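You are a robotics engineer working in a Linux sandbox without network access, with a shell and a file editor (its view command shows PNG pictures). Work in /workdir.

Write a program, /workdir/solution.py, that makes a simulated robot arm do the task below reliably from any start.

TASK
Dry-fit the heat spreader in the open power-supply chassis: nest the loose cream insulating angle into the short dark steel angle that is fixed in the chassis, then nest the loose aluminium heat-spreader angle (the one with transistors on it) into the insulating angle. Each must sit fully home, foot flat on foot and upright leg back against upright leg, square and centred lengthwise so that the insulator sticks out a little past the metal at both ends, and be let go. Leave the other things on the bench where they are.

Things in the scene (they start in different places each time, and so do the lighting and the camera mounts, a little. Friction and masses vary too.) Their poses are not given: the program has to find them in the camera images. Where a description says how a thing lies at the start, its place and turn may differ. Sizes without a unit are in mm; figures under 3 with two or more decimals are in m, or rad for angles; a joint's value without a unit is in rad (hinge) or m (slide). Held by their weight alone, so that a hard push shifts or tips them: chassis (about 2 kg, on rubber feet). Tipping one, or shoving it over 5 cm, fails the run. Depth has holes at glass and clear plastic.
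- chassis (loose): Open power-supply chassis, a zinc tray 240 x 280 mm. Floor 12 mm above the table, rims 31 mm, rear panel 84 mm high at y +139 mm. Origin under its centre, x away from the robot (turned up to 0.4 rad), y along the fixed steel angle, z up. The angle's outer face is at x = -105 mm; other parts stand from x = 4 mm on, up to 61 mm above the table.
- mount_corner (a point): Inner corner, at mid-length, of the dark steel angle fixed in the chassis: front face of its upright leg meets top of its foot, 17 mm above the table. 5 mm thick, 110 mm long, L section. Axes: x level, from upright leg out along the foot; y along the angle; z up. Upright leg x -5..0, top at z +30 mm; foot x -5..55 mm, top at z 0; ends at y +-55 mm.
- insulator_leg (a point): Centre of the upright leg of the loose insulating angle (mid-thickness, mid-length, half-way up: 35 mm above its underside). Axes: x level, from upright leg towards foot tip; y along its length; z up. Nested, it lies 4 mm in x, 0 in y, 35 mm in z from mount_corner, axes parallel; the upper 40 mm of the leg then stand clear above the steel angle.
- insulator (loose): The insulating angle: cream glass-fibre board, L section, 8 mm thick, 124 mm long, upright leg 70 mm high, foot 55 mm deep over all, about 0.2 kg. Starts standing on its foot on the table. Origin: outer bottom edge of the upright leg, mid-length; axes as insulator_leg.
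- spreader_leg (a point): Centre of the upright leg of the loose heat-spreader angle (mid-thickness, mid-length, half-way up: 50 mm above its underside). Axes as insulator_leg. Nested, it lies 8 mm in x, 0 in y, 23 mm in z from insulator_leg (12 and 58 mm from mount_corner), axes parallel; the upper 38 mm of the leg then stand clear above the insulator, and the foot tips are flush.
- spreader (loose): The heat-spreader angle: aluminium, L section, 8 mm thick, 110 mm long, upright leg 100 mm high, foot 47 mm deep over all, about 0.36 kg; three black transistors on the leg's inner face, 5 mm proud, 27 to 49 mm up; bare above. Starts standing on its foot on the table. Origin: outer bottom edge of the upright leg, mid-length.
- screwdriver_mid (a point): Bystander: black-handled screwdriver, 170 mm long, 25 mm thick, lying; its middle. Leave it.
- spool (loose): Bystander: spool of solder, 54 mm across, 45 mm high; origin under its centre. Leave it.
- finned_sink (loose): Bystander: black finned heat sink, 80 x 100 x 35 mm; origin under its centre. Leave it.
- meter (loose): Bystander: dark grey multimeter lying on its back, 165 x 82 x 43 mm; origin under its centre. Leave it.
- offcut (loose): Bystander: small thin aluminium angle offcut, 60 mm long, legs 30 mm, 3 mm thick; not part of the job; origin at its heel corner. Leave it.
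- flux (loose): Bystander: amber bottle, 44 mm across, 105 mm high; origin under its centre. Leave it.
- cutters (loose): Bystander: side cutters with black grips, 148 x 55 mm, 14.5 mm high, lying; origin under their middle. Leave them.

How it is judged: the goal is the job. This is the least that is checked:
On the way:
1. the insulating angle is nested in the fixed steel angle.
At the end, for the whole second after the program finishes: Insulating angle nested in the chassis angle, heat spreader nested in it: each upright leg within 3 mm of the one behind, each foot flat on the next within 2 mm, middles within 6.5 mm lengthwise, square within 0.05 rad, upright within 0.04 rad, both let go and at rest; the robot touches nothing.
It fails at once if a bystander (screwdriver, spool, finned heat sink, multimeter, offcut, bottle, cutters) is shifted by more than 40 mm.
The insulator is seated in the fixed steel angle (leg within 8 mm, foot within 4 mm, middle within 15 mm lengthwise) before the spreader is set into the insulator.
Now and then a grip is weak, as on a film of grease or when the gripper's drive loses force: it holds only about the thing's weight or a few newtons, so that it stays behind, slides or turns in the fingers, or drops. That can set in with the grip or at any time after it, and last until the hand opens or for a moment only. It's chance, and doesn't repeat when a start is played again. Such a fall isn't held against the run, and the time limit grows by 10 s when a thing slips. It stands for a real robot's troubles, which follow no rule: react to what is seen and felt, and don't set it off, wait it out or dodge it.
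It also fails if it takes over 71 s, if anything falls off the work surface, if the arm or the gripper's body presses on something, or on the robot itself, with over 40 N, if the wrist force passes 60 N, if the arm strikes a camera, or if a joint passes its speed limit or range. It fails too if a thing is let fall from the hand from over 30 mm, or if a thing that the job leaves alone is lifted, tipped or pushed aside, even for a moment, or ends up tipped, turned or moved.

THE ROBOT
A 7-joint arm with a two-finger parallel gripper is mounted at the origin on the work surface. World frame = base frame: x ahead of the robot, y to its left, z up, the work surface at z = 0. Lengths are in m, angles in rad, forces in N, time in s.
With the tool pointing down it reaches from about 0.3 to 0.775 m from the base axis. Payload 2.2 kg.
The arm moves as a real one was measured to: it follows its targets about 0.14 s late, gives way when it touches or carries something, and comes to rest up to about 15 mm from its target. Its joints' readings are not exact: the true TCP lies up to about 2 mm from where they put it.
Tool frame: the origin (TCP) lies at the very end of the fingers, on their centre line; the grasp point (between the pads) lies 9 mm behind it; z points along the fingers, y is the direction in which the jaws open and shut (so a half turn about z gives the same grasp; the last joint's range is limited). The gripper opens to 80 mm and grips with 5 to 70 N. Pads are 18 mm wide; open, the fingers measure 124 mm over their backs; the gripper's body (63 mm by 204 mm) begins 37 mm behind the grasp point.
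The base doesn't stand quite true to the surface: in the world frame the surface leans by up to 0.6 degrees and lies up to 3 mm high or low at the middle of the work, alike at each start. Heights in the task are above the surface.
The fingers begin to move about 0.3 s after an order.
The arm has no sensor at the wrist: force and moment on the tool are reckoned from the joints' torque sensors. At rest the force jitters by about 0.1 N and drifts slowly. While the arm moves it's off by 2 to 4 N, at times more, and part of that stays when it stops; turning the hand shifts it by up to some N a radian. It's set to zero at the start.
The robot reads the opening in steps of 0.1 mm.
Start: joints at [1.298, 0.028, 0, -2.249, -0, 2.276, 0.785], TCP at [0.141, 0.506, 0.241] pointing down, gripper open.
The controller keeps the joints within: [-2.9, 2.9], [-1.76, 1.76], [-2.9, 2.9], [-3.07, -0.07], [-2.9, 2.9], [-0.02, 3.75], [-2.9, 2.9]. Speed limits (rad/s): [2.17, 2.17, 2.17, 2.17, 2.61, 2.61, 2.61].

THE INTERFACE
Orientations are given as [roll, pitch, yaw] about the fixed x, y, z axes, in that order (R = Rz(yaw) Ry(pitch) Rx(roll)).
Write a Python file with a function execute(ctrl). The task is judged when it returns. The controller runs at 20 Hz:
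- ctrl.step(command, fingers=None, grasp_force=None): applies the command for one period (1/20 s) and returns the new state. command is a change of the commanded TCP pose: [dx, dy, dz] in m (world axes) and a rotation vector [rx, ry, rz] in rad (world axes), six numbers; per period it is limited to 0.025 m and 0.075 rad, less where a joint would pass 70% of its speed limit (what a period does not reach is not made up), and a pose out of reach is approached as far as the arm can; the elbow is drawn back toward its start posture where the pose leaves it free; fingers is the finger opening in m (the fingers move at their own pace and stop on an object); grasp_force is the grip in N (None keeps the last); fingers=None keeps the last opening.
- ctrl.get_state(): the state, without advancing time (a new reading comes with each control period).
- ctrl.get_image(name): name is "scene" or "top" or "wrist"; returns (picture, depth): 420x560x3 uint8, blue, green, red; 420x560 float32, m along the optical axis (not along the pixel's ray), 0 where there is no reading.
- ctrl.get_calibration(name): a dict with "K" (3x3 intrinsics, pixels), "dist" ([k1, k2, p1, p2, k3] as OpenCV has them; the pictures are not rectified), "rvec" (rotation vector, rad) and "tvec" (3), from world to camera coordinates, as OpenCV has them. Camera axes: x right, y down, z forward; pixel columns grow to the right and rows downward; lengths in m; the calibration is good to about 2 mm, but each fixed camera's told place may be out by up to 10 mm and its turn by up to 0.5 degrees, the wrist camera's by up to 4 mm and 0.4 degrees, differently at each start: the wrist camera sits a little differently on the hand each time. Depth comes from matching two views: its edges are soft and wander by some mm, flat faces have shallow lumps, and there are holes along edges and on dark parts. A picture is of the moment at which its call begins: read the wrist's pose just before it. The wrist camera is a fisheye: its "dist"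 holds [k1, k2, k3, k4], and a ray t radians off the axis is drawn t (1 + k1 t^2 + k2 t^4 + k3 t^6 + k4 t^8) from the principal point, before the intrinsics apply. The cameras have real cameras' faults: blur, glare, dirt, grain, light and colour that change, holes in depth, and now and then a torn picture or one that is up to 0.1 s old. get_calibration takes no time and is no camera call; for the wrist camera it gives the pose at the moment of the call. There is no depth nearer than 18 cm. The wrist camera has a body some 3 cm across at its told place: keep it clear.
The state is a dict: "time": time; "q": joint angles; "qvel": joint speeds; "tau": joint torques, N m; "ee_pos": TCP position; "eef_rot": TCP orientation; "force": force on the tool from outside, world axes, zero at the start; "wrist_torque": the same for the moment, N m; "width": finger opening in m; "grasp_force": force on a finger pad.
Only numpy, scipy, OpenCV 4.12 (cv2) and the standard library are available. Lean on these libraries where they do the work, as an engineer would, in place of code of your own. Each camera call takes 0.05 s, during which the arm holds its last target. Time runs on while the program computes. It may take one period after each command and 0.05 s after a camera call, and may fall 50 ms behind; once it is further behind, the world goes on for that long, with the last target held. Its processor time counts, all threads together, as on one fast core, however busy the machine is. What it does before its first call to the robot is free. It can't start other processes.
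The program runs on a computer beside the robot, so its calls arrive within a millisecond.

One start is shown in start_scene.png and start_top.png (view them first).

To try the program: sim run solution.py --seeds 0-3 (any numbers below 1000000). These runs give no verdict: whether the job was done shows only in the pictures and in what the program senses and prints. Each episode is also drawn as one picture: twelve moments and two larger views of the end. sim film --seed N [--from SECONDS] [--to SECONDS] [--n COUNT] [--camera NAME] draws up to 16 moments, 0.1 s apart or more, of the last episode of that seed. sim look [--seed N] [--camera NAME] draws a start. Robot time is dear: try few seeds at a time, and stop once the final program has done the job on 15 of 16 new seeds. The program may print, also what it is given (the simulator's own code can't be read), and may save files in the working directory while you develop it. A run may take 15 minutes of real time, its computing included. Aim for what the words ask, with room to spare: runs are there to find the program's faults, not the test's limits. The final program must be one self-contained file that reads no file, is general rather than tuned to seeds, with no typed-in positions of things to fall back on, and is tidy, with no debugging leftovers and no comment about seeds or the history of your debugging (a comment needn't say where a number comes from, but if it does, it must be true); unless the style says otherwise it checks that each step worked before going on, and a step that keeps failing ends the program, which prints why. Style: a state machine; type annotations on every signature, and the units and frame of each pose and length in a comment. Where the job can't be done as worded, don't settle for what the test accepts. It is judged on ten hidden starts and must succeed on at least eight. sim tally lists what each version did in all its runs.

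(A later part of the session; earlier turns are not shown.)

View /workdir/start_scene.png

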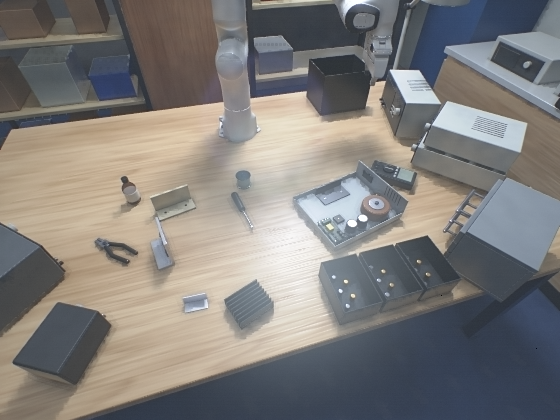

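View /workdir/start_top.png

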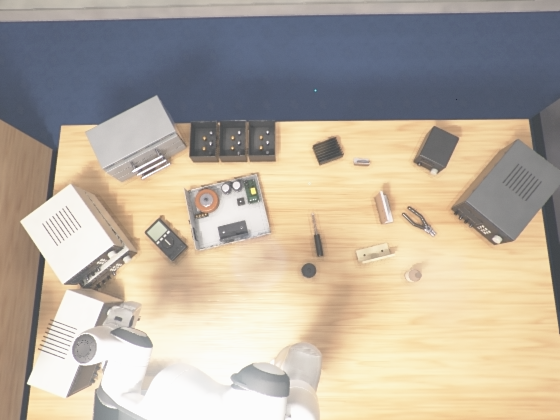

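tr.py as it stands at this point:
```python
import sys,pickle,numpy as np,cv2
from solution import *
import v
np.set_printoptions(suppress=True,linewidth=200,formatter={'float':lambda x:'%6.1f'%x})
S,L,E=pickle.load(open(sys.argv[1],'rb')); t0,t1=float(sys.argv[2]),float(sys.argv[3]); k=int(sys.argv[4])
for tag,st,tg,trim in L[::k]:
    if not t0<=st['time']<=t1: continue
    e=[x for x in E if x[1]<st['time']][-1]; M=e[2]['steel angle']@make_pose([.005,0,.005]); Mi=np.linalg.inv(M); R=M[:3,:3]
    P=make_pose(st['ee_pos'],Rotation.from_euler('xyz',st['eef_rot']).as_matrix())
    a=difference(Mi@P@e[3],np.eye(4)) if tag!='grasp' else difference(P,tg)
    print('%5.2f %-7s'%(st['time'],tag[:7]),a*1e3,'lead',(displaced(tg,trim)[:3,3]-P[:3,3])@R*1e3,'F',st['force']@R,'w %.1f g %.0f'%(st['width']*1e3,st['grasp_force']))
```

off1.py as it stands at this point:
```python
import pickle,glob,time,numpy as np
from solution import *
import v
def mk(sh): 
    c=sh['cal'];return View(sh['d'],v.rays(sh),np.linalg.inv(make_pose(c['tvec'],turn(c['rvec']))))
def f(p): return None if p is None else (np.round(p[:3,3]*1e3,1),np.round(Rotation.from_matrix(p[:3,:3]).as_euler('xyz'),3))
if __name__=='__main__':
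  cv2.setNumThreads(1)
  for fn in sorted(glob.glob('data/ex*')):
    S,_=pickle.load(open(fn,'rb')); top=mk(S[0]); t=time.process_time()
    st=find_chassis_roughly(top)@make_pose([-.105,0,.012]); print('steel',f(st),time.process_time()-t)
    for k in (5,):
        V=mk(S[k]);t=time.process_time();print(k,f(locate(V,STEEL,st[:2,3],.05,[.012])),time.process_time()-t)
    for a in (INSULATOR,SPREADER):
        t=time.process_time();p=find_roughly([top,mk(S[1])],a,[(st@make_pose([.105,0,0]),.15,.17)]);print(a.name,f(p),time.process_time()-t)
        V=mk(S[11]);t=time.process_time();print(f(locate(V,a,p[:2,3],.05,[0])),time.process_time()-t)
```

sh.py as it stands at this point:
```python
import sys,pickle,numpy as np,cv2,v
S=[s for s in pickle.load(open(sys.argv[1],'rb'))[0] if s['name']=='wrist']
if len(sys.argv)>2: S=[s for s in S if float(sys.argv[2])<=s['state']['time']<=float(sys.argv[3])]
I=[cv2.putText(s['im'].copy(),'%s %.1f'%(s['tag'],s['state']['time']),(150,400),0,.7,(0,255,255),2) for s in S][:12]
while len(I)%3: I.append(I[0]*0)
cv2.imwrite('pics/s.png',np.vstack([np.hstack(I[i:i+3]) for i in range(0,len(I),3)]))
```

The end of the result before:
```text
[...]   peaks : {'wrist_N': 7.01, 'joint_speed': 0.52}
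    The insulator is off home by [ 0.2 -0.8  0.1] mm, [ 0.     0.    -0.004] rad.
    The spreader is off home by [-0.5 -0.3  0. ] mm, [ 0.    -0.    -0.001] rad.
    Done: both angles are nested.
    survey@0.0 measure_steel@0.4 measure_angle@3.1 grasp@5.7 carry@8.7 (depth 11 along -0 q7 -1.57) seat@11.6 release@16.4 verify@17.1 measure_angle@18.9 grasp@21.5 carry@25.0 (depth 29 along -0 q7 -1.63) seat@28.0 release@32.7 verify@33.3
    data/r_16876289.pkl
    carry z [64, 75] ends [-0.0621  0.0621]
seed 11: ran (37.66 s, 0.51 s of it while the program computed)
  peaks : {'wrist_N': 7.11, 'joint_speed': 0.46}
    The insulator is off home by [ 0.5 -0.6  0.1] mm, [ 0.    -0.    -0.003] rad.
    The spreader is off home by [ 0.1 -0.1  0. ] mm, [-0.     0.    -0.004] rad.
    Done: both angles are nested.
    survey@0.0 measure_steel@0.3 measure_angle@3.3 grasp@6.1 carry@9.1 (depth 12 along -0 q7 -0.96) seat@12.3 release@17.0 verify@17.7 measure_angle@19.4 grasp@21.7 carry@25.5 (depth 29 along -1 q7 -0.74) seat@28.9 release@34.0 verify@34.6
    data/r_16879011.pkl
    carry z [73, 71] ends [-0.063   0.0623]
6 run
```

```bash
cd /workdir; python3 tr.py data/r_16840438.pkl 26.4 28 3; python3 tr.py data/r_16840438.pkl 32.5 36.8 4; echo; python3 tr.py data/r_16838532.pkl 33 35 4; cat > off2.py <<'E'
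from off1 import *
import sys
S,L,E=pickle.load(open(sys.argv[1],'rb')); I=[]
for sh in S:
    if sh['tag'] not in('measure_angle','verify') or sh['state']['time']<float(sys.argv[2]): continue
    a=INSULATOR if sh['angle']=='insulator' else SPREADER
    g=[e for e in E if e[1]<sh['state']['time']][-1][2][a.name]; V=mk(sh); print(sh['tag'],sh['state']['time'],'guess',f(g),'eye',np.round(to_local(g,V.eye),3),np.round(V.plane,4))
    for sc,r in find_ridges(V,a,g[:2,3],.06,0 if g[2,3]<.012 else .018):
        for q in both_ways(a,r):
            F=AngleFit(V,a,q);F.align_faces((.012,.008),False);F.align_faces((.015,.01,.006),True);l=F.align_ends();F.align_faces((.004,.004),True)
            print('   ',round(sc,2),f(F.pose),round(l,4),round(F.agreement(.004),2),round(F.pose[2,3]-V.table_z(F.pose[:2,3]),4))
    I.append(np.hstack([sh['im'],v.hcol(sh)]))
cv2.imwrite('pics/o.png',np.vstack(I[:3]))
E
python3 off2.py data/r_16840438.pkl 20; python3 sh.py data/r_16840438.pkl 20 40
```

View /workdir/pics/o.png

View /workdir/pics/s.png

```text
26.49 grasp   [   1.2   -0.8    1.6    0.4   -1.1    0.2] lead [   2.5   -4.5    0.7] F [  -2.5    4.6   -1.3] w 38.0 g 0
26.64 grasp   [   1.2   -0.8    1.5    0.2   -0.9   -0.0] lead [   2.0   -3.9   -0.1] F [  -2.7    4.4   -1.1] w 38.0 g 0
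26.79 grasp   [   1.0   -0.8    1.1    0.3   -0.2   -0.1] lead [   1.7   -3.4   -0.4] F [  -2.9    4.4   -0.6] w 38.0 g 0
26.94 grasp   [   0.9   -0.8    0.5    0.3    0.2   -0.2] lead [   1.5   -3.1   -0.2] F [  -3.7    4.6   -0.8] w 38.0 g 0
27.09 grasp   [   0.9   -0.7    0.3    0.2    0.2   -0.2] lead [   1.5   -3.1    0.0] F [  -4.0    4.5    0.3] w 38.0 g 0
27.24 grasp   [   0.9   -0.8    0.3    0.3    0.1   -0.2] lead [   1.5   -3.1    0.0] F [  -4.1    4.6    0.3] w 31.8 g 0
27.39 grasp   [   0.9   -0.8    0.3    0.2    0.1   -0.3] lead [   1.5   -3.1    0.0] F [  -4.2    4.5    0.5] w 17.3 g 0
27.54 grasp   [   1.0   -1.0    0.3   -1.1   -0.4   -0.3] lead [   1.4   -2.8   -0.0] F [  -3.4    4.4    0.2] w 7.6 g 60
27.74 carry   [ 114.2 -481.5  -16.0    2.8    2.1 1410.1] lead [   1.2   -2.4    0.4] F [  -3.0    4.2    0.5] w 7.6 g 60
27.89 carry   [ 114.2 -481.5  -16.0    2.8    2.1 1410.1] lead [   0.9   -1.9    6.2] F [  -3.0    4.2    0.4] w 7.6 g 60
32.64 seat    [  17.1   -0.5   14.4   -0.3   -1.5   -0.4] lead [   8.4    2.2    4.2] F [  -1.3    1.1   -5.7] w 7.6 g 60
32.84 seat    [  17.3   -0.6   12.2   -0.7    0.3   -0.7] lead [   8.7    2.5    2.8] F [  -0.2   -0.7   -4.5] w 7.6 g 60
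33.04 seat    [  17.5   -0.3    8.4   -0.7    0.1   -0.2] lead [   8.9    2.4    3.0] F [   0.4   -0.2   -3.7] w 7.6 g 60
33.24 seat    [  18.6   -0.2    6.5   -0.4   -2.2   -0.3] lead [   8.0    2.3    1.3] F [   0.2   -2.1   -5.1] w 7.6 g 60
33.44 seat    [  18.9   -0.2    6.4   -0.5   -2.6   -0.3] lead [   7.3    2.3   -2.3] F [  -1.4   -1.9   -3.2] w 7.6 g 60
33.64 seat    [  19.2   -0.2    6.4   -0.5   -3.7   -0.2] lead [   5.5    2.2   -0.0] F [  -1.2   -1.4   -0.4] w 7.6 g 60
33.84 seat    [  19.2   -0.2    6.4   -0.6   -3.7   -0.1] lead [   1.9    2.1   -0.0] F [  -1.2   -1.5   -0.5] w 7.6 g 60
34.04 seat    [  19.2   -0.2    6.4   -0.6   -3.7   -0.1] lead [  -1.7    2.0   -0.0] F [  -1.6   -1.7   -0.7] w 7.6 g 60
34.24 seat    [  19.2   -0.2    6.4   -0.8   -3.8   -0.2] lead [  -5.4    2.0   -0.0] F [  -1.3   -1.8   -0.0] w 7.6 g 60
34.44 seat    [  19.0   -0.2    6.3   -0.9   -3.5   -0.2] lead [  -8.8    1.9    0.1] F [  -1.1   -2.0    2.0] w 7.6 g 60
34.64 seat    [  18.7   -0.2    6.3   -1.0   -3.1   -0.2] lead [ -12.1    1.8    0.1] F [   1.0   -1.1    1.8] w 7.6 g 60
34.84 seat    [  17.7    0.1    6.3   -1.1   -2.4    0.2] lead [ -14.9    1.5    0.1] F [   3.1   -0.5    0.4] w 7.6 g 60
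35.04 seat    [  14.7    0.4    6.3   -1.5   -1.0    0.8] lead [ -15.6    0.7    0.1] F [   4.0   -0.9    1.4] w 7.6 g 60
35.24 seat    [  11.1    0.2    6.2   -1.6   -0.8    0.9] lead [ -15.6    0.4    0.2] F [   0.9    0.9    1.4] w 7.6 g 60
35.44 seat    [   7.6   -0.2    6.2   -1.6   -1.1   -0.2] lead [ -15.7    0.6    0.2] F [   3.2    0.8   -0.3] w 7.6 g 60
35.64 seat    [   7.5   -0.2    6.2   -0.7   -5.7   -3.2] lead [ -18.9    0.5    0.2] F [   5.0    0.9    0.7] w 7.6 g 60
35.89 release [   7.1   -0.2    6.2   -0.5   -6.9   -3.0] lead [ -21.1    0.5    0.2] F [   5.5    1.5   -0.3] w 7.6 g 60
36.09 release [   7.0   -0.2    6.2   -0.4   -7.1   -2.9] lead [ -21.1    0.5    0.2] F [   5.3    2.0   -0.5] w 7.6 g 60
36.29 release [   3.8   -0.6    4.6   -1.4   -1.9   -2.6] lead [   2.3    0.2    1.4] F [  -0.3    0.6   -1.5] w 18.6 g 0
36.49 verify  [   4.0   -1.4    4.6   -1.8   -1.9   -4.2] lead [   2.2    1.1    1.7] F [  -1.3    1.7   -0.2] w 36.4 g 0
36.69 verify  [   4.5   -1.5    4.9   -1.7   -2.8   -4.3] lead [   1.6    1.1   17.3] F [  -1.8    1.4   -2.8] w 38.0 g 0

33.03 seat    [  16.4    1.1    6.6   -0.9   -3.7    3.5] lead [  -6.8    1.7    0.1] F [  -2.0   -0.8    2.7] w 7.6 g 60
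33.23 seat    [  16.2    1.1    6.5   -1.1   -3.5    3.4] lead [ -10.3    1.4    0.2] F [  -1.8   -1.2    4.6] w 7.6 g 60
33.43 seat    [  16.0    1.2    6.5   -0.7   -4.4    3.3] lead [ -13.7    1.1    0.2] F [   0.1   -1.4    5.7] w 7.6 g 60
33.63 seat    [  13.8    1.8    6.5   -0.8   -4.2    4.1] lead [ -15.2   -0.0    0.2] F [  -0.3   -1.5    5.6] w 7.6 g 60
33.83 seat    [  10.4    1.9    6.5   -1.3   -2.9    4.6] lead [ -15.6   -1.0    0.2] F [  -0.1   -2.1    6.7] w 7.6 g 60
34.03 seat    [   8.1    1.6    6.4   -0.5   -5.3    3.6] lead [ -16.8   -1.4    0.2] F [   3.5    0.7    5.5] w 7.6 g 60
34.28 release [   8.0    1.7    6.5    0.2   -7.3    3.5] lead [ -18.4   -1.8    0.2] F [   6.3    1.5    3.8] w 7.6 g 60
34.48 release [   8.0    1.7    6.4    0.2   -7.3    3.5] lead [ -18.3   -1.8    0.2] F [   6.3    1.6    3.9] w 7.6 g 60
34.68 release [   4.9    0.7    4.6   -1.7   -2.1    3.6] lead [   2.2    0.8    1.6] F [  -0.8    1.4   -0.2] w 23.3 g 0
34.88 verify  [   5.1    0.2    4.6   -1.9   -2.1    2.9] lead [   2.1    1.1    2.9] F [  -2.7    0.4   -1.1] w 37.4 g 0
measure_angle 22.0083 guess (array([ 668.1, -252. ,    1.3]), array([-0.002,  0.004,  1.606])) eye [-0.052  0.143  0.332] [-0.0093  0.0001  0.0034]
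    0.86 (array([ 658.6, -254.8,   -2.4]), array([0.009, 0.002, 1.671])) 0.118 0.75 0.0003
    0.86 (array([ 660. , -246.4,  -10.7]), array([-0.01 ,  0.002, -1.468])) 0.1212 0.72 -0.008
    0.52 (array([ 650.4, -255.7,   -2.3]), array([-0.048,  0.004,  1.666])) 0.0829 0.66 0.0003
    0.52 (array([ 644.6, -248. ,  -10.7]), array([-0.009, -0.   , -1.474])) 0.0897 0.7 -0.0081
    0.38 (array([ 681.6, -252.5,   -2.5]), array([0.04 , 0.004, 1.682])) 0.0773 0.65 0.0004
    0.38 (array([ 683.3, -244.2,  -11. ]), array([-0.015, -0.002, -1.467])) 0.0805 0.71 -0.008
measure_angle 23.2417 guess (array([ 668.1, -252. ,    1.3]), array([-0.002,  0.004,  1.606])) eye [-0.052  0.144  0.331] [-0.0093  0.0001  0.0035]
    1.0 (array([ 658.2, -255. ,   -2.3]), array([0.004, 0.002, 1.672])) 0.1168 0.76 0.0004
    1.0 (array([ 661.5, -246.7,  -10.7]), array([-0.01 , -0.002, -1.464])) 0.1226 0.77 -0.008
    0.52 (array([ 649.7, -256. ,   -2.2]), array([-0.06 ,  0.003,  1.667])) 0.0833 0.65 0.0004
    0.52 (array([ 644.4, -248.4,  -10.6]), array([-0.01 , -0.002, -1.471])) 0.0872 0.71 -0.008
    0.48 (array([ 681.6, -252.6,   -2.2]), array([0.051, 0.003, 1.69 ])) 0.077 0.63 0.0006
    0.48 (array([ 684.8, -245.2,  -11.4]), array([-0.008, -0.012, -1.441])) 0.0767 0.66 -0.0085
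measure_angle 23.9917 guess (array([ 668.1, -252. ,    1.3]), array([-0.002,  0.004,  1.606])) eye [-0.054  0.145  0.329] [-0.0092  0.0002  0.0035]
    0.86 (array([ 657.7, -255.2,   -2.3]), array([0.004, 0.004, 1.671])) 0.1152 0.74 0.0003
    0.86 (array([ 661.1, -246.8,  -10.7]), array([-0.012, -0.004, -1.466])) 0.1224 0.75 -0.0081
    0.48 (array([ 674.6, -253.5,   -2.1]), array([0.041, 0.004, 1.686])) 0.0792 0.68 0.0007
    0.48 (array([ 683.3, -245. ,  -11.1]), array([-0.01 , -0.006, -1.423])) 0.0825 0.65 -0.0082
    0.46 (array([ 631.7, -261. ,   -1.8]), array([-0.108,  0.076,  1.851])) 0.0389 0.4 0.0006
    0.46 (array([ 628.5, -250.8,  -10. ]), array([-0.007,  0.015, -1.117])) 0.042 0.65 -0.0077
verify 38.0917 guess (array([448.5, 190.3,  20.6]), array([-0.   ,  0.   ,  0.217])) eye [0.106 0.    0.33 ] [-0.0059 -0.0012 -0.0004]
    1.0 (array([449.9, 186.6,  22.3]), array([-0.   ,  0.008,  0.221])) 0.1122 0.91 0.0256
    1.0 (array([459.1, 189.3,  13.6]), array([ 0.013,  0.011, -2.922])) 0.1135 0.6 0.0169
    0.58 (array([446.8, 200. ,  23.8]), array([-0.195,  0.042,  0.393])) 0.0771 0.31 0.0271
    0.58 (array([456.2, 205.3,  17.6]), array([ 0.053,  0.003, -2.71 ])) 0.0783 0.18 0.021
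    0.38 (array([465. , 167.3,  16.6]), array([ 0.1  ,  0.023, -2.978])) 0.0862 0.38 0.02
    0.38 (array([453.1, 171.9,  22.2]), array([0.021, 0.009, 0.21 ])) 0.0774 0.8 0.0255
```

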